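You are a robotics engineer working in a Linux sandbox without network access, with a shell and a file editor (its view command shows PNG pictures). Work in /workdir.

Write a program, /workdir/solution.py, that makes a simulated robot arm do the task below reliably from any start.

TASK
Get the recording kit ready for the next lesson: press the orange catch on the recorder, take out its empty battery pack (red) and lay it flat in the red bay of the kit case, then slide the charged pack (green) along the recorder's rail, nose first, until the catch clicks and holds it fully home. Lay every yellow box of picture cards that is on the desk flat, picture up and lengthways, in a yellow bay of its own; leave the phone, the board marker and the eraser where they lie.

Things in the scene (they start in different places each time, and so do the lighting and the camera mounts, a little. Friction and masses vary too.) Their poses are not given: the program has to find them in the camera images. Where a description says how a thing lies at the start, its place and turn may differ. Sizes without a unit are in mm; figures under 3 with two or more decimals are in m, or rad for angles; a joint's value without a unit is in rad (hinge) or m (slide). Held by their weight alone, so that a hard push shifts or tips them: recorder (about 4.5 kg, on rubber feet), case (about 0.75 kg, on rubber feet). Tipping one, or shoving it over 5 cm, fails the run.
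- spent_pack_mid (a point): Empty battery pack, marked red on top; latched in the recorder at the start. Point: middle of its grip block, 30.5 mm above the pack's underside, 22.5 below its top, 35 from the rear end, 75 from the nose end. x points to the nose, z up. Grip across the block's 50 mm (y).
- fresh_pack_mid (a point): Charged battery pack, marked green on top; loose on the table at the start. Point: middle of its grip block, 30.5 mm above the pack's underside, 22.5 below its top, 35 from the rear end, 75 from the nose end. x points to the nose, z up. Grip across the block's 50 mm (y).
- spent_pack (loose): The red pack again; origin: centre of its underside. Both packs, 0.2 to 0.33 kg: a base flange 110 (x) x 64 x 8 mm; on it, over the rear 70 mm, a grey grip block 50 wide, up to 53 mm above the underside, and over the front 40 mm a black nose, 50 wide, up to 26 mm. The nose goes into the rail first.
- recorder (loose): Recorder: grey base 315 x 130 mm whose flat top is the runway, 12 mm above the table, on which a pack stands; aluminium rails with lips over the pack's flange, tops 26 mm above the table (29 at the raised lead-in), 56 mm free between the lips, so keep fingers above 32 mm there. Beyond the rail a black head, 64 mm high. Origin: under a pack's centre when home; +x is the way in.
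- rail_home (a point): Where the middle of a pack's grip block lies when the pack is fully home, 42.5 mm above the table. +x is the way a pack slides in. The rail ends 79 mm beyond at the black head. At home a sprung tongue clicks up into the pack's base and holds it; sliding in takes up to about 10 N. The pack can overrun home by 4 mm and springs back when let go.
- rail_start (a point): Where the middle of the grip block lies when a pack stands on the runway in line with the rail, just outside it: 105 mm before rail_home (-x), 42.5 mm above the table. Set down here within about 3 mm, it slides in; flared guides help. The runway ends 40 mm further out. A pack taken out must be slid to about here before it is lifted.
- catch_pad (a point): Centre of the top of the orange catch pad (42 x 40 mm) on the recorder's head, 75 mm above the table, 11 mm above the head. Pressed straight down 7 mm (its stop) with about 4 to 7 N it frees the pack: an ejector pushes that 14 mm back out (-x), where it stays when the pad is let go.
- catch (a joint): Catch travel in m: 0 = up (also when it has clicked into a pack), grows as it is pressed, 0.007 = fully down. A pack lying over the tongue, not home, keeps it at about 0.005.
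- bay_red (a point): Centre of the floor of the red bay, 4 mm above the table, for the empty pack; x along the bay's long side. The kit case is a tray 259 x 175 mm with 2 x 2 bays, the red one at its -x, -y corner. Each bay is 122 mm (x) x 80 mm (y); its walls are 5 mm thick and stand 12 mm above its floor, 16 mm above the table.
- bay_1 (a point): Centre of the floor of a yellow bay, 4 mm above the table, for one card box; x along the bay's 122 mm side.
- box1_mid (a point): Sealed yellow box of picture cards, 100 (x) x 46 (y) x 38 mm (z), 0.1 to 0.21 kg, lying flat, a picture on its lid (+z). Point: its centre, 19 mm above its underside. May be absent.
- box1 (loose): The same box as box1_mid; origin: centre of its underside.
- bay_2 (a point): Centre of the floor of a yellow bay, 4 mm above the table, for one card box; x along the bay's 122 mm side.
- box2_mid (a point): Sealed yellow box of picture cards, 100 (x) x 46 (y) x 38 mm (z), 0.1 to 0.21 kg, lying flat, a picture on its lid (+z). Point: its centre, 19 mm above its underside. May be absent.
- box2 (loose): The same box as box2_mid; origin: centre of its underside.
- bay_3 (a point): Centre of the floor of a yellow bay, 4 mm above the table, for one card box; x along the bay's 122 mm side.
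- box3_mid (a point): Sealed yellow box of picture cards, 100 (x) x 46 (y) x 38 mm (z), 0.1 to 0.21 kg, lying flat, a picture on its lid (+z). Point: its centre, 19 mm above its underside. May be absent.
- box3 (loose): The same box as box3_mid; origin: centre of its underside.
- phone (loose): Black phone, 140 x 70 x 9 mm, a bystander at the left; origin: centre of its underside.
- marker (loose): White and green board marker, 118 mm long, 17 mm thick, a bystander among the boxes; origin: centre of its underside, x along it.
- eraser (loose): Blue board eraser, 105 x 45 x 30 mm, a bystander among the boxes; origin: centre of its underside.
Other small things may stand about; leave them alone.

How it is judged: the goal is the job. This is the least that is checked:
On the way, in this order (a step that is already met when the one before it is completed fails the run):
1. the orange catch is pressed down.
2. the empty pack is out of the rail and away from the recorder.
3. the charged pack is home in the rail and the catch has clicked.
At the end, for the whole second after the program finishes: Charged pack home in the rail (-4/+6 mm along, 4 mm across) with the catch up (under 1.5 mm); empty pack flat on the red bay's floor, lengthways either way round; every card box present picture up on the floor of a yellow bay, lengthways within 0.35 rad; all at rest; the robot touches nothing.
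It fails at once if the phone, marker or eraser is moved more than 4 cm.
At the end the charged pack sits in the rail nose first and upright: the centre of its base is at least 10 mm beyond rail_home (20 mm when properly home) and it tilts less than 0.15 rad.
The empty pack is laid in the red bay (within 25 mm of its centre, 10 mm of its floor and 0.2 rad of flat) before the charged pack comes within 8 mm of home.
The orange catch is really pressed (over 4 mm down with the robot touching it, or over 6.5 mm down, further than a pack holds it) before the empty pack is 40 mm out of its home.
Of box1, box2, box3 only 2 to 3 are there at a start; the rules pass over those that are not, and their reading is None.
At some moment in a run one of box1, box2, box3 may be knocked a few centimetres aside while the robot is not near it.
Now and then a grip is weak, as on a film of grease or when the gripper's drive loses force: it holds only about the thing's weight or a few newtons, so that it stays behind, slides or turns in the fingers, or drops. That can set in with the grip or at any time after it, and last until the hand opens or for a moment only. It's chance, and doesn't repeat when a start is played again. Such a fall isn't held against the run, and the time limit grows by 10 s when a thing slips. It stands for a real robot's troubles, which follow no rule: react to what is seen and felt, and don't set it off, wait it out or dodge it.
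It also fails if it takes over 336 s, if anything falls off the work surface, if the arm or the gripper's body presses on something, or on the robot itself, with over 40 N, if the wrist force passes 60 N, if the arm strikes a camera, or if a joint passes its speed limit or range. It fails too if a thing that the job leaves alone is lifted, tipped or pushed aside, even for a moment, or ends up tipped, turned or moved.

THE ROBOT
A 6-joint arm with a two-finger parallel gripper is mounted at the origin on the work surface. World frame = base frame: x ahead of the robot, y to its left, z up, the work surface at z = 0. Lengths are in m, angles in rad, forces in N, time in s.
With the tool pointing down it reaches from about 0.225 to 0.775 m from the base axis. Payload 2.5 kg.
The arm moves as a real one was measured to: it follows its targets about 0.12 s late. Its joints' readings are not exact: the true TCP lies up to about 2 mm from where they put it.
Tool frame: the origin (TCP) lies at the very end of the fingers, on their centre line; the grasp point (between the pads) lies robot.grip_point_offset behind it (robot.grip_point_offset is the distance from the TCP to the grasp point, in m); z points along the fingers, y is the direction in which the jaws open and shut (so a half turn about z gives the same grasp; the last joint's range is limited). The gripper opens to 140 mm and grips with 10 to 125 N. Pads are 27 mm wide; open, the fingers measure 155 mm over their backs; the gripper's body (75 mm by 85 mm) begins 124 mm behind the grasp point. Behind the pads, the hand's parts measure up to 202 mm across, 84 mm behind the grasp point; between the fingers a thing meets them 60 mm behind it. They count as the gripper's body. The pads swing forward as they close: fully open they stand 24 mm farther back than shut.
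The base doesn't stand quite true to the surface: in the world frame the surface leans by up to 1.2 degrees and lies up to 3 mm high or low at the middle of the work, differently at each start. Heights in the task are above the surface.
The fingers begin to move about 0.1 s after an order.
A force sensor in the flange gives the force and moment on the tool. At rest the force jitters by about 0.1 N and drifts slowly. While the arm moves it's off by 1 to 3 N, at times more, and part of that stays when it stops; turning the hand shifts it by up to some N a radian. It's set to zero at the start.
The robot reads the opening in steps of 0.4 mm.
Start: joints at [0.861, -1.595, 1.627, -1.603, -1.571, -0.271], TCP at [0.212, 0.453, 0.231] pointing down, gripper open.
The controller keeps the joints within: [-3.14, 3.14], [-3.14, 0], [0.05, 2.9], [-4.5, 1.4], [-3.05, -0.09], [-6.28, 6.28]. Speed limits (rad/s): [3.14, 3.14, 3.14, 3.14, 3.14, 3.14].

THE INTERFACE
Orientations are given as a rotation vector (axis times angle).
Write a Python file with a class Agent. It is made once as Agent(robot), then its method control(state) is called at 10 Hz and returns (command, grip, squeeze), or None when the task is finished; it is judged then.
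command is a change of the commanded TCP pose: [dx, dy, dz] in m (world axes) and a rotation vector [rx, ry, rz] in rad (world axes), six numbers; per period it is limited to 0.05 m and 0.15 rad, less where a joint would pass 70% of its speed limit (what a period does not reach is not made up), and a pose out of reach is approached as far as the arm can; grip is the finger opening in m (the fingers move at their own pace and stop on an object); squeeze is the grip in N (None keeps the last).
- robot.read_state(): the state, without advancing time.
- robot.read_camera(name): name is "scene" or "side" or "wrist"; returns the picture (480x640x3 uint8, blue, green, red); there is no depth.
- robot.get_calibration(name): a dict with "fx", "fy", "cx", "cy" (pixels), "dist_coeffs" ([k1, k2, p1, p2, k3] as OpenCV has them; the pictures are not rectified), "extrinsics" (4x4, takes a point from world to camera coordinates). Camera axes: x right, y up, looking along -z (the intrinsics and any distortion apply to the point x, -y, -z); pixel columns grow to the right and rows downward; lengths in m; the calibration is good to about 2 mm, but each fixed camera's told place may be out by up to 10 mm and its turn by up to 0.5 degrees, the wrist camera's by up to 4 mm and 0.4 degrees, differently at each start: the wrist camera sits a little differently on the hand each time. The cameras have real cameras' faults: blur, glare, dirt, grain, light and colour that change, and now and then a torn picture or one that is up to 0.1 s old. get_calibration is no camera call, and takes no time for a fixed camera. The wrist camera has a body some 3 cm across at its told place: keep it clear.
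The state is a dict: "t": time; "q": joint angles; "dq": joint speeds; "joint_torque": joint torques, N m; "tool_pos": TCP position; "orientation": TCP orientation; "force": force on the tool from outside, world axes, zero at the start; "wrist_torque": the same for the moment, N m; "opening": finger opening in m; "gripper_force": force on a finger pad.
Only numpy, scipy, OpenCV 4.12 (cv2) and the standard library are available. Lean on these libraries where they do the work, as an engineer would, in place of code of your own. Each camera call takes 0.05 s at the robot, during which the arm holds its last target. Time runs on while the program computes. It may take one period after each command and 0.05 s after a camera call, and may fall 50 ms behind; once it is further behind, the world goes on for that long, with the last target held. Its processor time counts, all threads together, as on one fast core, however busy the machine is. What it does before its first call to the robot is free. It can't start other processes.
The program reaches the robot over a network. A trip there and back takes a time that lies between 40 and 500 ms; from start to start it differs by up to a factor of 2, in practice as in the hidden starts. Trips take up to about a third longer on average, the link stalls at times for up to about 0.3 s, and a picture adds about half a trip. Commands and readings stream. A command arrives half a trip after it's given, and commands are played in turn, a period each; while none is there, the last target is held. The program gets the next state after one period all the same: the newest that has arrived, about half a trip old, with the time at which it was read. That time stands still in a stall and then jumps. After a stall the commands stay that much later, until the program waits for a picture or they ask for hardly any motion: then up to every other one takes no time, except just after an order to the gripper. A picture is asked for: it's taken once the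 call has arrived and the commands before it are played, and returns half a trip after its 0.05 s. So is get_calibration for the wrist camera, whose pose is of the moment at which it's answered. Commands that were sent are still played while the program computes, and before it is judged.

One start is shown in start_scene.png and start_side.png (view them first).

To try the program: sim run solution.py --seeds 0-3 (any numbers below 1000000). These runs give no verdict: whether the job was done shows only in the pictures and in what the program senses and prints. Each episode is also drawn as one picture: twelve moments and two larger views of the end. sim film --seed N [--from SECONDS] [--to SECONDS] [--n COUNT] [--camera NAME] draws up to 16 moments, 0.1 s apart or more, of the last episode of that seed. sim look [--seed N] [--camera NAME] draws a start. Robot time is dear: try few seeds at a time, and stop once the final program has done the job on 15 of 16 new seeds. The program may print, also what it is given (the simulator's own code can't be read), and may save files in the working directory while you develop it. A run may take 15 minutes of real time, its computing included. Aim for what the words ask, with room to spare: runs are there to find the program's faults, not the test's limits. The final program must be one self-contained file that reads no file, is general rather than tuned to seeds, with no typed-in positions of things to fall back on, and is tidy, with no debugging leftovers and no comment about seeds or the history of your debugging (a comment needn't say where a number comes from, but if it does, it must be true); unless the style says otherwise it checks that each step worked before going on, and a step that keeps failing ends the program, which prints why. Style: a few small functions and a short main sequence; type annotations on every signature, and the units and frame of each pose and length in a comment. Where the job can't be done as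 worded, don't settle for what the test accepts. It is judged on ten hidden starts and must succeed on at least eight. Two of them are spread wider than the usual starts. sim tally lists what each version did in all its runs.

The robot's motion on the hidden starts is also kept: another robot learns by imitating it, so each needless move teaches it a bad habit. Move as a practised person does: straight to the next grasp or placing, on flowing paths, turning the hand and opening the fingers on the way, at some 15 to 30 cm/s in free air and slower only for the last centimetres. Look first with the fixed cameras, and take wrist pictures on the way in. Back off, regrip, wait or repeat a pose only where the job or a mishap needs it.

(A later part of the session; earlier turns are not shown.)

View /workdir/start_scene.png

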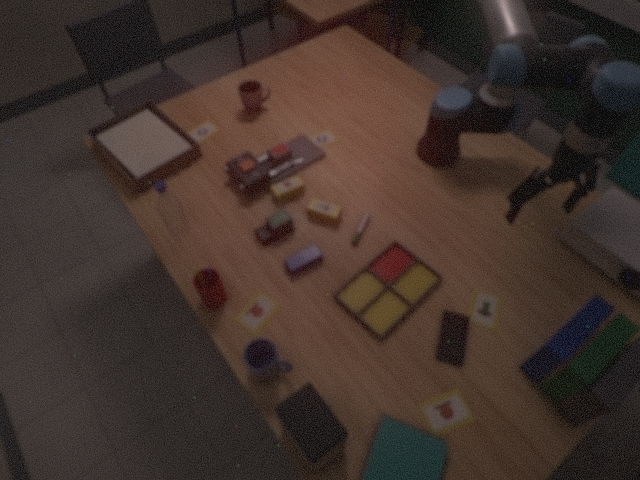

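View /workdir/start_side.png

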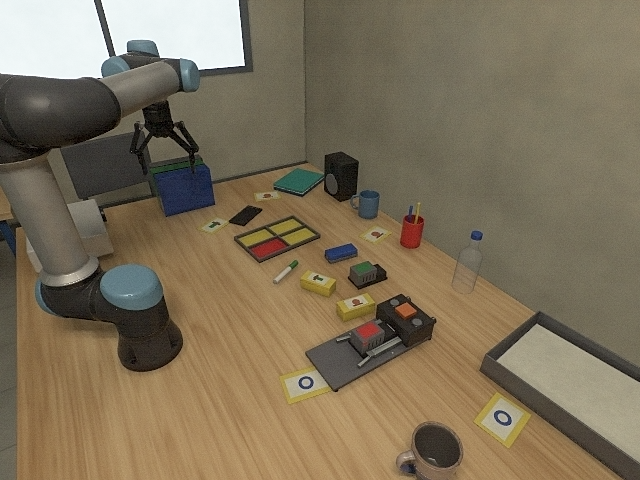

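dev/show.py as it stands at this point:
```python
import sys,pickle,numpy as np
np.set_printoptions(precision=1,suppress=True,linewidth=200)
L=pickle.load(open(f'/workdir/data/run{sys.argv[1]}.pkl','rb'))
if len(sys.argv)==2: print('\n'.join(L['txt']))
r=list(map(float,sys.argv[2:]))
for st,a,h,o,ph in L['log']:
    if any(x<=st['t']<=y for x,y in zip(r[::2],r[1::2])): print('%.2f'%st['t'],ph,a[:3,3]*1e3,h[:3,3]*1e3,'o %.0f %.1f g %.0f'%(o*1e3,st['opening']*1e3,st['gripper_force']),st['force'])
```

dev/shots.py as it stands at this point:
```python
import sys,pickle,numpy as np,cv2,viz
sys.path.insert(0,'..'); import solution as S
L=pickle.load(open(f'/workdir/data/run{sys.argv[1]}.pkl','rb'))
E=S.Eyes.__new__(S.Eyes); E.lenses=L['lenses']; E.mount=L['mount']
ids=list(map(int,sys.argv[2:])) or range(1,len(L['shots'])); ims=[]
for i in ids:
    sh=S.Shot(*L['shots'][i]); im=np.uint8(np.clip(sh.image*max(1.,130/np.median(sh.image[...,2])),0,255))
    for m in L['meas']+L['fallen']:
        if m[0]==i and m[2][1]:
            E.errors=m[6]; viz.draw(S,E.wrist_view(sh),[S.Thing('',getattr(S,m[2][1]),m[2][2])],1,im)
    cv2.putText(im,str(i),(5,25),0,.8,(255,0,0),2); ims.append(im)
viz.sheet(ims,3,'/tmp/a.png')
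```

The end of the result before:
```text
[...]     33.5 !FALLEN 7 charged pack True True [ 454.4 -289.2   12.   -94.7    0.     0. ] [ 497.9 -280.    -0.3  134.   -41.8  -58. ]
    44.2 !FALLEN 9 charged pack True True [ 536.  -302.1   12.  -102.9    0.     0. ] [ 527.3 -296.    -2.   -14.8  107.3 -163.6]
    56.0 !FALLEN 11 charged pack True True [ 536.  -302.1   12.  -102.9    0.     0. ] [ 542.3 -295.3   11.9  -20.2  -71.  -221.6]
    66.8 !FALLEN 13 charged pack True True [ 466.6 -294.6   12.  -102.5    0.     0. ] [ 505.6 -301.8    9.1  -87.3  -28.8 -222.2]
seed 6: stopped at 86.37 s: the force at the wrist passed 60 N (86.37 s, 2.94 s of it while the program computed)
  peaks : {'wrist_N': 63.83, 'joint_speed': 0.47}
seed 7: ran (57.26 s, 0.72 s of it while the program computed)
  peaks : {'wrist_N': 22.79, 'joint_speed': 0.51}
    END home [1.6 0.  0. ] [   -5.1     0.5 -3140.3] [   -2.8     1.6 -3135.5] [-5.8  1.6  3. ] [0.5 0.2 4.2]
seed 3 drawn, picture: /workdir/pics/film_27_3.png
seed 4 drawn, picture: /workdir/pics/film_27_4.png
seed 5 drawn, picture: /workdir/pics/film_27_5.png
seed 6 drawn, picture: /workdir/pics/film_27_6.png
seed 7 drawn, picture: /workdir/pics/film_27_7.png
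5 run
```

```bash
cd /workdir/dev; ls ../data; for s in 3 4 5 7; do python3 show.py $s | grep -v '>' | cut -c1-150 | head -28; done; python3 shots.py 3 6 7 8; cp /tmp/a.png /tmp/b.png;  python3 shots.py 4 4 5 6;cp /tmp/a.png /tmp/c.png;  python3 shots.py 5 4 5 6; python3 -c "
import cv2,numpy as np
cv2.imwrite('/tmp/a.png',np.vstack([cv2.imread(f'/tmp/{c}.png') for c in 'bca']))"
```

View /tmp/a.png

View /workdir/pics/film_27_6.png

```text
probe1.pkl
run2.pkl
run3.pkl
run4.pkl
run5.pkl
run7.pkl
start0.pkl
start1.pkl
start10.pkl
start11.pkl
start12.pkl
start13.pkl
start14.pkl
start15.pkl
start2.pkl
start3.pkl
start4.pkl
start5.pkl
start6.pkl
start7.pkl
start8.pkl
start9.pkl
0.1    meas 0 hand FIXED 0.00 1.00 [ 212.4  452.6  231.2 1132. ] [-0.2 -0.1 -1.9 -1.3 -0.5  0.2  0.   0.   0. ]
6.0    meas 1 recorder STANDING 0.84 0.79 [ 462.8 -251.5    0.    48.3] [-0.1 -0.1 -1.7 -1.2  0.1 -0.2 -4.4 -7.3 11.6]
9.7    meas 2 recorder STANDING 0.84 0.87 [ 462.9 -251.1    0.    48.9] [-0.1 -0.1 -1.7 -1.2  0.   0.  -4.4 -8.9 13.3]
9.7    meas 2 empty pack STANDING 0.92 0.85 [ 446.6 -251.8   12.    45.4] [-0.1 -0.1 -1.7 -1.2  0.  -0.  -4.3 -6.5 13. ]
13.3    meas 3 recorder STANDING 0.92 0.96 [ 462.5 -250.9    0.    49.6] [-0.1  0.  -1.8 -1.2  0.1 -0.7 -4.3 -5.9 11.7]
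13.3    meas 3 empty pack HELD 0.92 0.86 [-0. -0.  0.  0.  0. -0.] [-0.1  0.  -1.8 -1.2  0.1 -0.7 -4.3 -5.9 11.7]
16.8    meas 4 kit case STANDING 0.76 0.70 [580.3 262.2   0.  -96. ] [-0.3  0.1 -1.7 -1.3 -0.7 -0.8 -4.4 -8.5 11.4]
16.8    meas 4 empty pack HELD 0.76 0.72 [ 0.  0.  0. -0.  0. -0.] [-0.3  0.1 -1.7 -1.3 -0.7 -0.8 -4.4 -8.5 11.4]
21.0    meas 5 recorder STANDING 0.76 0.00 [ 462.5 -250.9    0.    49.6] [-0.3  0.1 -1.7 -1.3 -0.7 -0.8 -4.4 -8.5 11.4]
21.0    MISS 5 recorder 0.76
21.0    meas 5 charged pack STANDING 0.87 0.77 [  685.5    58.5     0.  -1364. ] [ -0.5  -0.1  -1.7  -1.4  -1.8  -0.2  -4.5 -10.1  10.8]
21.0    meas 5 card box STANDING 0.83 0.92 [ 596.4    3.9    0.  1792.5] [ -0.5  -0.1  -1.7  -1.4  -1.9  -0.   -4.5 -10.5  10.7]
37.5    meas 6 recorder STANDING 0.83 0.18 [ 462.8 -252.     0.    85.6] [ -0.5  -0.1  -1.7  -1.4  -1.9  -0.   -4.5 -10.5  10.7]
37.5    MISS 6 recorder 0.83
37.5    meas 6 charged pack STANDING 0.80 0.60 [ 468.5 -251.7   12.     9.2] [ -0.5  -0.1  -1.7  -1.4  -1.9  -0.   -4.5 -10.5  10.7]
39.3    meas 7 recorder STANDING 0.80 0.09 [ 462.3 -248.7    0.   110.7] [ -0.5  -0.1  -1.7  -1.4  -1.9  -0.   -4.5 -10.5  10.7]
39.3    MISS 7 recorder 0.8
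39.3    MISS 7 card box 0.04
39.3    MISS 7 card box 0.08
39.3    MISS 7 card box 0.05
40.8 !FALLEN 8 card box False True [ 495.1  -61.6    0.  2808.9    0.     0. ] [ 495.1  -61.6    0.  2808.9    0.     0. ]
44.2    meas 9 card box STANDING 0.39 0.83 [ 451.5  145.     0.  2379.7] [ -0.6  -0.2  -1.6  -1.5  -2.1   0.3  -4.8 -12.3   9.4]
44.2 !FALLEN 9 card box True False [ 454.4  139.1    0.  2416.2    0.     0. ] [ 451.5  145.     0.  2379.7    0.     0. ]
52.1    meas 10 recorder STANDING 0.39 0.02 [ 464.1 -252.1    0.    32.5] [ -0.6  -0.2  -1.6  -1.5  -2.1   0.3  -4.8 -12.3   9.4]
52.1    MISS 10 recorder 0.39
52.1    MISS 10 card box 0.13
53.5 !FALLEN 11 card box False True [ 596.4    3.9    0.  1792.5    0.     0. ] [ 596.4    3.9    0.  1792.5    0.     0. ]
56.4 !FALLEN 12 card box False True [ 596.4    3.9    0.  1792.5    0.     0. ] [ 596.4    3.9    0.  1792.5    0.     0. ]
0.1    meas 0 hand FIXED 0.00 1.00 [ 212.4  452.7  231.2 1132. ] [-0.6 -1.5  1.7 -0.5  0.2 -0.4  0.   0.   0. ]
3.6    meas 1 recorder STANDING 0.87 0.75 [ 479.9  366.7   -0.  -199.6] [-0.6 -1.7  1.8 -0.6  0.   0.6 -0.5 16.   3. ]
7.1    meas 2 recorder STANDING 0.87 0.85 [ 479.9  367.    -0.  -199. ] [-0.6 -1.7  1.8 -0.6 -0.1  0.7 -0.7 17.2  3.4]
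7.1    meas 2 empty pack STANDING 0.93 0.80 [ 463.7  370.3   12.  -205.2] [-0.6 -1.7  1.9 -0.6 -0.2  0.8 -0.8 19.3  4. ]
10.3    meas 3 recorder STANDING 0.93 0.90 [ 479.1  367.9   -0.  -200.1] [-0.6 -1.6  1.8 -0.6 -0.2  0.2 -0.8 19.8  4.5]
10.3    meas 3 empty pack HELD 0.93 0.68 [ 0.  0.  0. -0.  0.  0.] [-0.6 -1.6  1.8 -0.6 -0.2  0.2 -0.8 19.8  4.5]
14.7    meas 4 kit case STANDING 0.83 0.85 [ 449.9 -394.8    0.   -86.2] [-1.1 -1.5  1.7 -0.7 -1.8  0.   2.4 20.6 -4.7]
14.7    meas 4 empty pack HELD 0.83 0.59 [ 0.  0.  0. -0.  0.  0.] [-1.1 -1.5  1.7 -0.7 -1.8  0.   2.4 20.6 -4.7]
14.7 !HELD 4 empty pack True [  2.5   0.   -5.7  -0.  -57.    0. ]
19.9    meas 5 recorder STANDING 0.83 0.00 [ 479.1  367.9   -0.  -200.1] [-1.1 -1.5  1.7 -0.7 -1.8  0.   2.4 20.6 -4.7]
19.9    MISS 5 recorder 0.83
19.9    meas 5 charged pack STANDING 0.92 0.90 [607.2 -16.1   0.  136.4] [-1.1 -1.7  1.7 -0.7 -2.1  0.8  2.7 19.8 -5.1]
19.9    meas 5 eraser STANDING 0.93 0.74 [ 552.6   90.8    0.  -142.4] [-1.1 -1.7  1.7 -0.7 -2.1  0.8  2.7 19.8 -5.1]
36.2    meas 6 recorder STANDING 0.93 0.19 [ 480.4  367.6   -0.  -172.5] [-1.1 -1.7  1.7 -0.7 -2.1  0.8  2.7 19.8 -5.1]
36.2    MISS 6 recorder 0.93
36.2    meas 6 charged pack STANDING 0.76 0.38 [479.6 361.5  12.  -24.8] [-1.1 -1.7  1.7 -0.7 -2.1  0.8  2.7 19.8 -5.1]
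36.2    MISS 6 charged pack 0.76
37.3 !FALLEN 7 charged pack True True [ 479.1  367.9   12.  -200.1    0.     0. ] [ 477.7  364.2    1.7 -120.8   -3.9   13.4]
47.6    meas 8 recorder STANDING 0.25 0.22 [ 480.   365.5   -0.  -188.6] [-1.1 -1.7  1.7 -0.7 -2.1  0.8  2.7 19.8 -5.1]
47.6    MISS 8 recorder 0.25
47.6    meas 8 charged pack STANDING 0.80 0.68 [ 482.4  368.    12.  -168.7] [-1.1 -1.6  1.6 -0.6 -1.7  0.6  2.7 19.9 -5.3]
49.7    meas 9 recorder STANDING 0.80 0.00 [ 479.1  367.9   -0.  -200.1] [-1.1 -1.6  1.6 -0.6 -1.7  0.6  2.7 19.9 -5.3]
49.7    MISS 9 recorder 0.8
49.7    meas 9 card box STANDING 0.77 0.85 [ 679.2  156.8    0.  2768. ] [-1.1 -1.9  1.7 -0.6 -1.7  1.9  2.9 17.4 -5.3]
57.2    meas 10 recorder STANDING 0.77 0.00 [ 479.1  367.9   -0.  -200.1] [-1.1 -1.9  1.7 -0.6 -1.7  1.9  2.9 17.4 -5.3]
57.2    MISS 10 recorder 0.77
57.2    meas 10 card box STANDING 0.79 0.83 [ 624.8 -177.2    0.  1107.2] [-1.1 -1.9  1.7 -0.6 -1.7  1.9  2.9 17.5 -5.3]
63.5    meas 11 kit case STANDING 0.79 0.85 [ 450.4 -394.2    0.   -86.1] [-0.9 -2.   1.6 -0.4 -0.7  2.6  2.6 16.8 -4.5]
0.1    meas 0 hand FIXED 0.00 0.89 [ 212.4  452.6  231.2 1132. ] [-1.2 -3.2  0.7 -0.2  0.2 -1.   0.   0.   0. ]
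5.6    meas 1 recorder STANDING 0.88 0.74 [ 536.5 -302.4    0.  -104.4] [-1.2 -3.3  0.8 -0.3  0.  -0.9 -2.3  4.8 18.9]
9.2    meas 2 recorder STANDING 0.88 0.81 [ 536.4 -302.1    0.  -106.2] [-1.2 -3.3  0.8 -0.3 -0.2 -0.8 -2.1  4.2 20.6]
9.2    meas 2 empty pack STANDING 0.94 0.74 [ 520.7 -301.9   12.  -137.1] [-1.2 -3.2  0.8 -0.2  0.1 -1.2 -2.3  3.4 17.5]
12.5    meas 3 recorder STANDING 0.94 0.93 [ 536.  -302.1    0.  -102.9] [-1.2 -3.1  0.8 -0.2  0.2 -1.6 -2.3  4.  16.9]
12.5    meas 3 empty pack HELD 0.94 0.79 [ 0.  0.  0.  0.  0. -0.] [-1.2 -3.1  0.8 -0.2  0.2 -1.6 -2.3  4.  16.9]
15.7    meas 4 kit case STANDING 0.79 0.70 [ 555.2  210.5    0.  -132.9] [-1.3 -3.2  0.8 -0.3 -0.4 -1.5 -1.8  4.2 18.8]
15.7    meas 4 empty pack HELD 0.79 0.68 [-0.  0.  0.  0.  0.  0.] [-1.3 -3.2  0.8 -0.3 -0.4 -1.5 -1.8  4.2 18.8]
19.9    meas 5 recorder STANDING 0.79 0.00 [ 536.  -302.1    0.  -102.9] [-1.3 -3.2  0.8 -0.3 -0.4 -1.5 -1.8  4.2 18.8]
19.9    MISS 5 recorder 0.79
19.9    meas 5 charged pack STANDING 0.94 0.98 [ 638.2   -8.1    0.  1456.5] [-1.4 -3.2  0.8 -0.4 -0.8 -1.3 -1.9  4.8 18.3]
19.9    meas 5 card box STANDING 0.92 0.80 [ 518.8  -19.8    0.  2411.6] [-1.3 -3.2  0.8 -0.4 -0.6 -1.2 -2.   4.3 18.3]
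32.2    meas 6 recorder STANDING 0.92 0.13 [ 538.1 -303.3    0.  -116. ] [-1.3 -3.2  0.8 -0.4 -0.6 -1.2 -2.   4.3 18.3]
32.2    MISS 6 recorder 0.92
32.2    meas 6 charged pack STANDING 0.68 0.22 [  460.7  -289.1    12.  -2715.7] [-1.3 -3.2  0.8 -0.4 -0.6 -1.2 -2.   4.3 18.3]
32.2    MISS 6 charged pack 0.68
33.5 !FALLEN 7 charged pack True True [ 454.4 -289.2   12.   -94.7    0.     0. ] [ 497.9 -280.    -0.3  134.   -41.8  -58. ]
43.0    meas 8 recorder STANDING 0.47 0.20 [ 533.5 -304.3    0.   -92. ] [-1.3 -3.2  0.8 -0.4 -0.6 -1.2 -2.   4.3 18.3]
43.0    MISS 8 recorder 0.47
43.0    meas 8 charged pack STANDING 0.73 0.36 [ 535.4 -296.1   12.  -196.5] [-1.3 -3.2  0.8 -0.4 -0.6 -1.2 -2.   4.3 18.3]
43.0    MISS 8 charged pack 0.73
44.2 !FALLEN 9 charged pack True True [ 536.  -302.1   12.  -102.9    0.     0. ] [ 527.3 -296.    -2.   -14.8  107.3 -163.6]
54.6    meas 10 recorder STANDING 0.45 0.24 [ 532.6 -301.8    0.   -88.3] [-1.3 -3.2  0.8 -0.4 -0.6 -1.2 -2.   4.3 18.3]
54.6    MISS 10 recorder 0.45
54.6    meas 10 charged pack STANDING 0.70 0.31 [  498.2  -289.2    12.  -3010.9] [-1.3 -3.2  0.8 -0.4 -0.6 -1.2 -2.   4.3 18.3]
54.6    MISS 10 charged pack 0.7
56.0 !FALLEN 11 charged pack True True [ 536.  -302.1   12.  -102.9    0.     0. ] [ 542.3 -295.3   11.9  -20.2  -71.  -221.6]
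65.5    meas 12 recorder STANDING 0.45 0.20 [ 538.8 -302.9    0.  -134.4] [-1.3 -3.2  0.8 -0.4 -0.6 -1.2 -2.   4.3 18.3]
0.1    meas 0 hand FIXED 0.00 1.00 [ 212.4  452.6  231.2 1132. ] [ 0.6  0.2 -1.1 -1.4 -0.6  0.3  0.   0.   0. ]
5.2    meas 1 recorder STANDING 0.86 0.77 [ 533.9 -232.2    0.  -127.3] [ 0.5  0.1 -1.  -1.4 -0.8  0.7 -1.4  8.2 12.5]
8.6    meas 2 recorder STANDING 0.86 0.89 [ 534.1 -231.6    0.  -127.7] [ 0.5  0.1 -1.  -1.4 -0.9  0.8 -1.5  5.7 14.6]
8.6    meas 2 empty pack STANDING 0.94 0.81 [ 518.2 -229.8   12.  -129.3] [ 0.5  0.1 -1.  -1.4 -1.   0.7 -1.2  6.9 14.4]
11.9    meas 3 recorder STANDING 0.94 0.95 [ 534.2 -230.7    0.  -125.5] [ 0.5  0.2 -1.  -1.4 -0.9  0.4 -1.2  7.4 13.4]
11.9    meas 3 empty pack HELD 0.94 0.77 [ 0.  0.  0.  0.  0. -0.] [ 0.5  0.2 -1.  -1.4 -0.9  0.4 -1.2  7.4 13.4]
15.4    meas 4 kit case STANDING 0.87 0.91 [457.8 416.6   0.  106.5] [ 0.7  0.3 -1.1 -1.3 -0.1  0.  -0.9  4.6 15.5]
15.4    meas 4 empty pack HELD 0.87 0.65 [ 0.  0.  0. -0.  0. -0.] [ 0.7  0.3 -1.1 -1.3 -0.1  0.  -0.9  4.6 15.5]
19.7    meas 5 recorder STANDING 0.87 0.00 [ 534.2 -230.7    0.  -125.5] [ 0.7  0.3 -1.1 -1.3 -0.1  0.  -0.9  4.6 15.5]
19.7    MISS 5 recorder 0.87
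19.7    meas 5 charged pack STANDING 0.94 0.90 [  604.4    44.5     0.  -1519.2] [ 1.   0.1 -1.1 -1.1  1.   0.9 -0.9  1.4 16. ]
32.5    meas 6 recorder STANDING 0.94 0.22 [ 527.3 -226.1    0.  -189.5] [ 1.   0.1 -1.1 -1.1  1.   0.9 -0.9  1.4 16. ]
32.5    MISS 6 recorder 0.94
32.5    meas 6 charged pack STANDING 0.81 0.63 [ 536.2 -227.9   12.   -29.5] [ 1.   0.1 -1.1 -1.1  1.   0.9 -0.9  1.4 16. ]
34.4    meas 7 recorder STANDING 0.81 0.15 [ 528.4 -230.     0.  -274.8] [ 1.   0.1 -1.1 -1.1  1.   0.9 -0.9  1.4 16. ]
34.4    MISS 7 recorder 0.81
34.4    meas 7 card box STANDING 0.77 0.75 [ 425.3  -23.9    0.  1988. ] [ 0.9  0.1 -1.1 -1.2  0.9  1.1 -1.1  0.3 16. ]
42.5    meas 8 recorder STANDING 0.77 0.00 [ 534.2 -230.7    0.  -125.5] [ 0.9  0.1 -1.1 -1.2  0.9  1.1 -1.1  0.3 16. ]
42.5    MISS 8 recorder 0.77
42.5    meas 8 card box STANDING 0.86 0.63 [ 450.5  142.7    0.  2154.1] [ 0.9  0.1 -1.1 -1.2  0.9  1.1 -1.1  0.3 16. ]
49.6    meas 9 recorder STANDING 0.86 0.00 [ 534.2 -230.7    0.  -125.5] [ 0.9  0.1 -1.1 -1.2  0.9  1.1 -1.1  0.3 16. ]
49.6    MISS 9 recorder 0.86
49.6    meas 9 card box STANDING 0.81 0.74 [619.6 181.7   0.  563.2] [ 0.9  0.  -1.1 -1.2  0.9  1.3 -1.1 -0.  16.2]
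55.8    meas 10 kit case STANDING 0.81 0.82 [463.1 415.9   0.  104.6] [ 0.9 -0.1 -1.  -1.2  1.   2.  -1.1 -1.1 16.2]
55.8    meas 10 empty pack STANDING 0.91 0.74 [404.8 367.3   4.  108.7] [ 0.9 -0.2 -1.  -1.2  0.7  2.4 -1.2 -1.8 16.2]
55.8    meas 10 card box STANDING 0.92 0.75 [  390.3   451.5     4.  -3035.8] [ 0.9 -0.2 -1.  -1.2  0.8  2.3 -1.1 -1.6 16.3]
55.8    meas 10 card box STANDING 0.80 1.00 [  527.6   381.6     4.  -3030.9] [ 0.9 -0.2 -1.  -1.2  0.9  2.3 -1.1 -1.6 16.3]
55.8    meas 10 card box STANDING 0.85 0.84 [515.8 465.8   4.  107.6] [ 0.9 -0.2 -1.  -1.2  1.   2.4 -1.1 -1.8 16.5]
```

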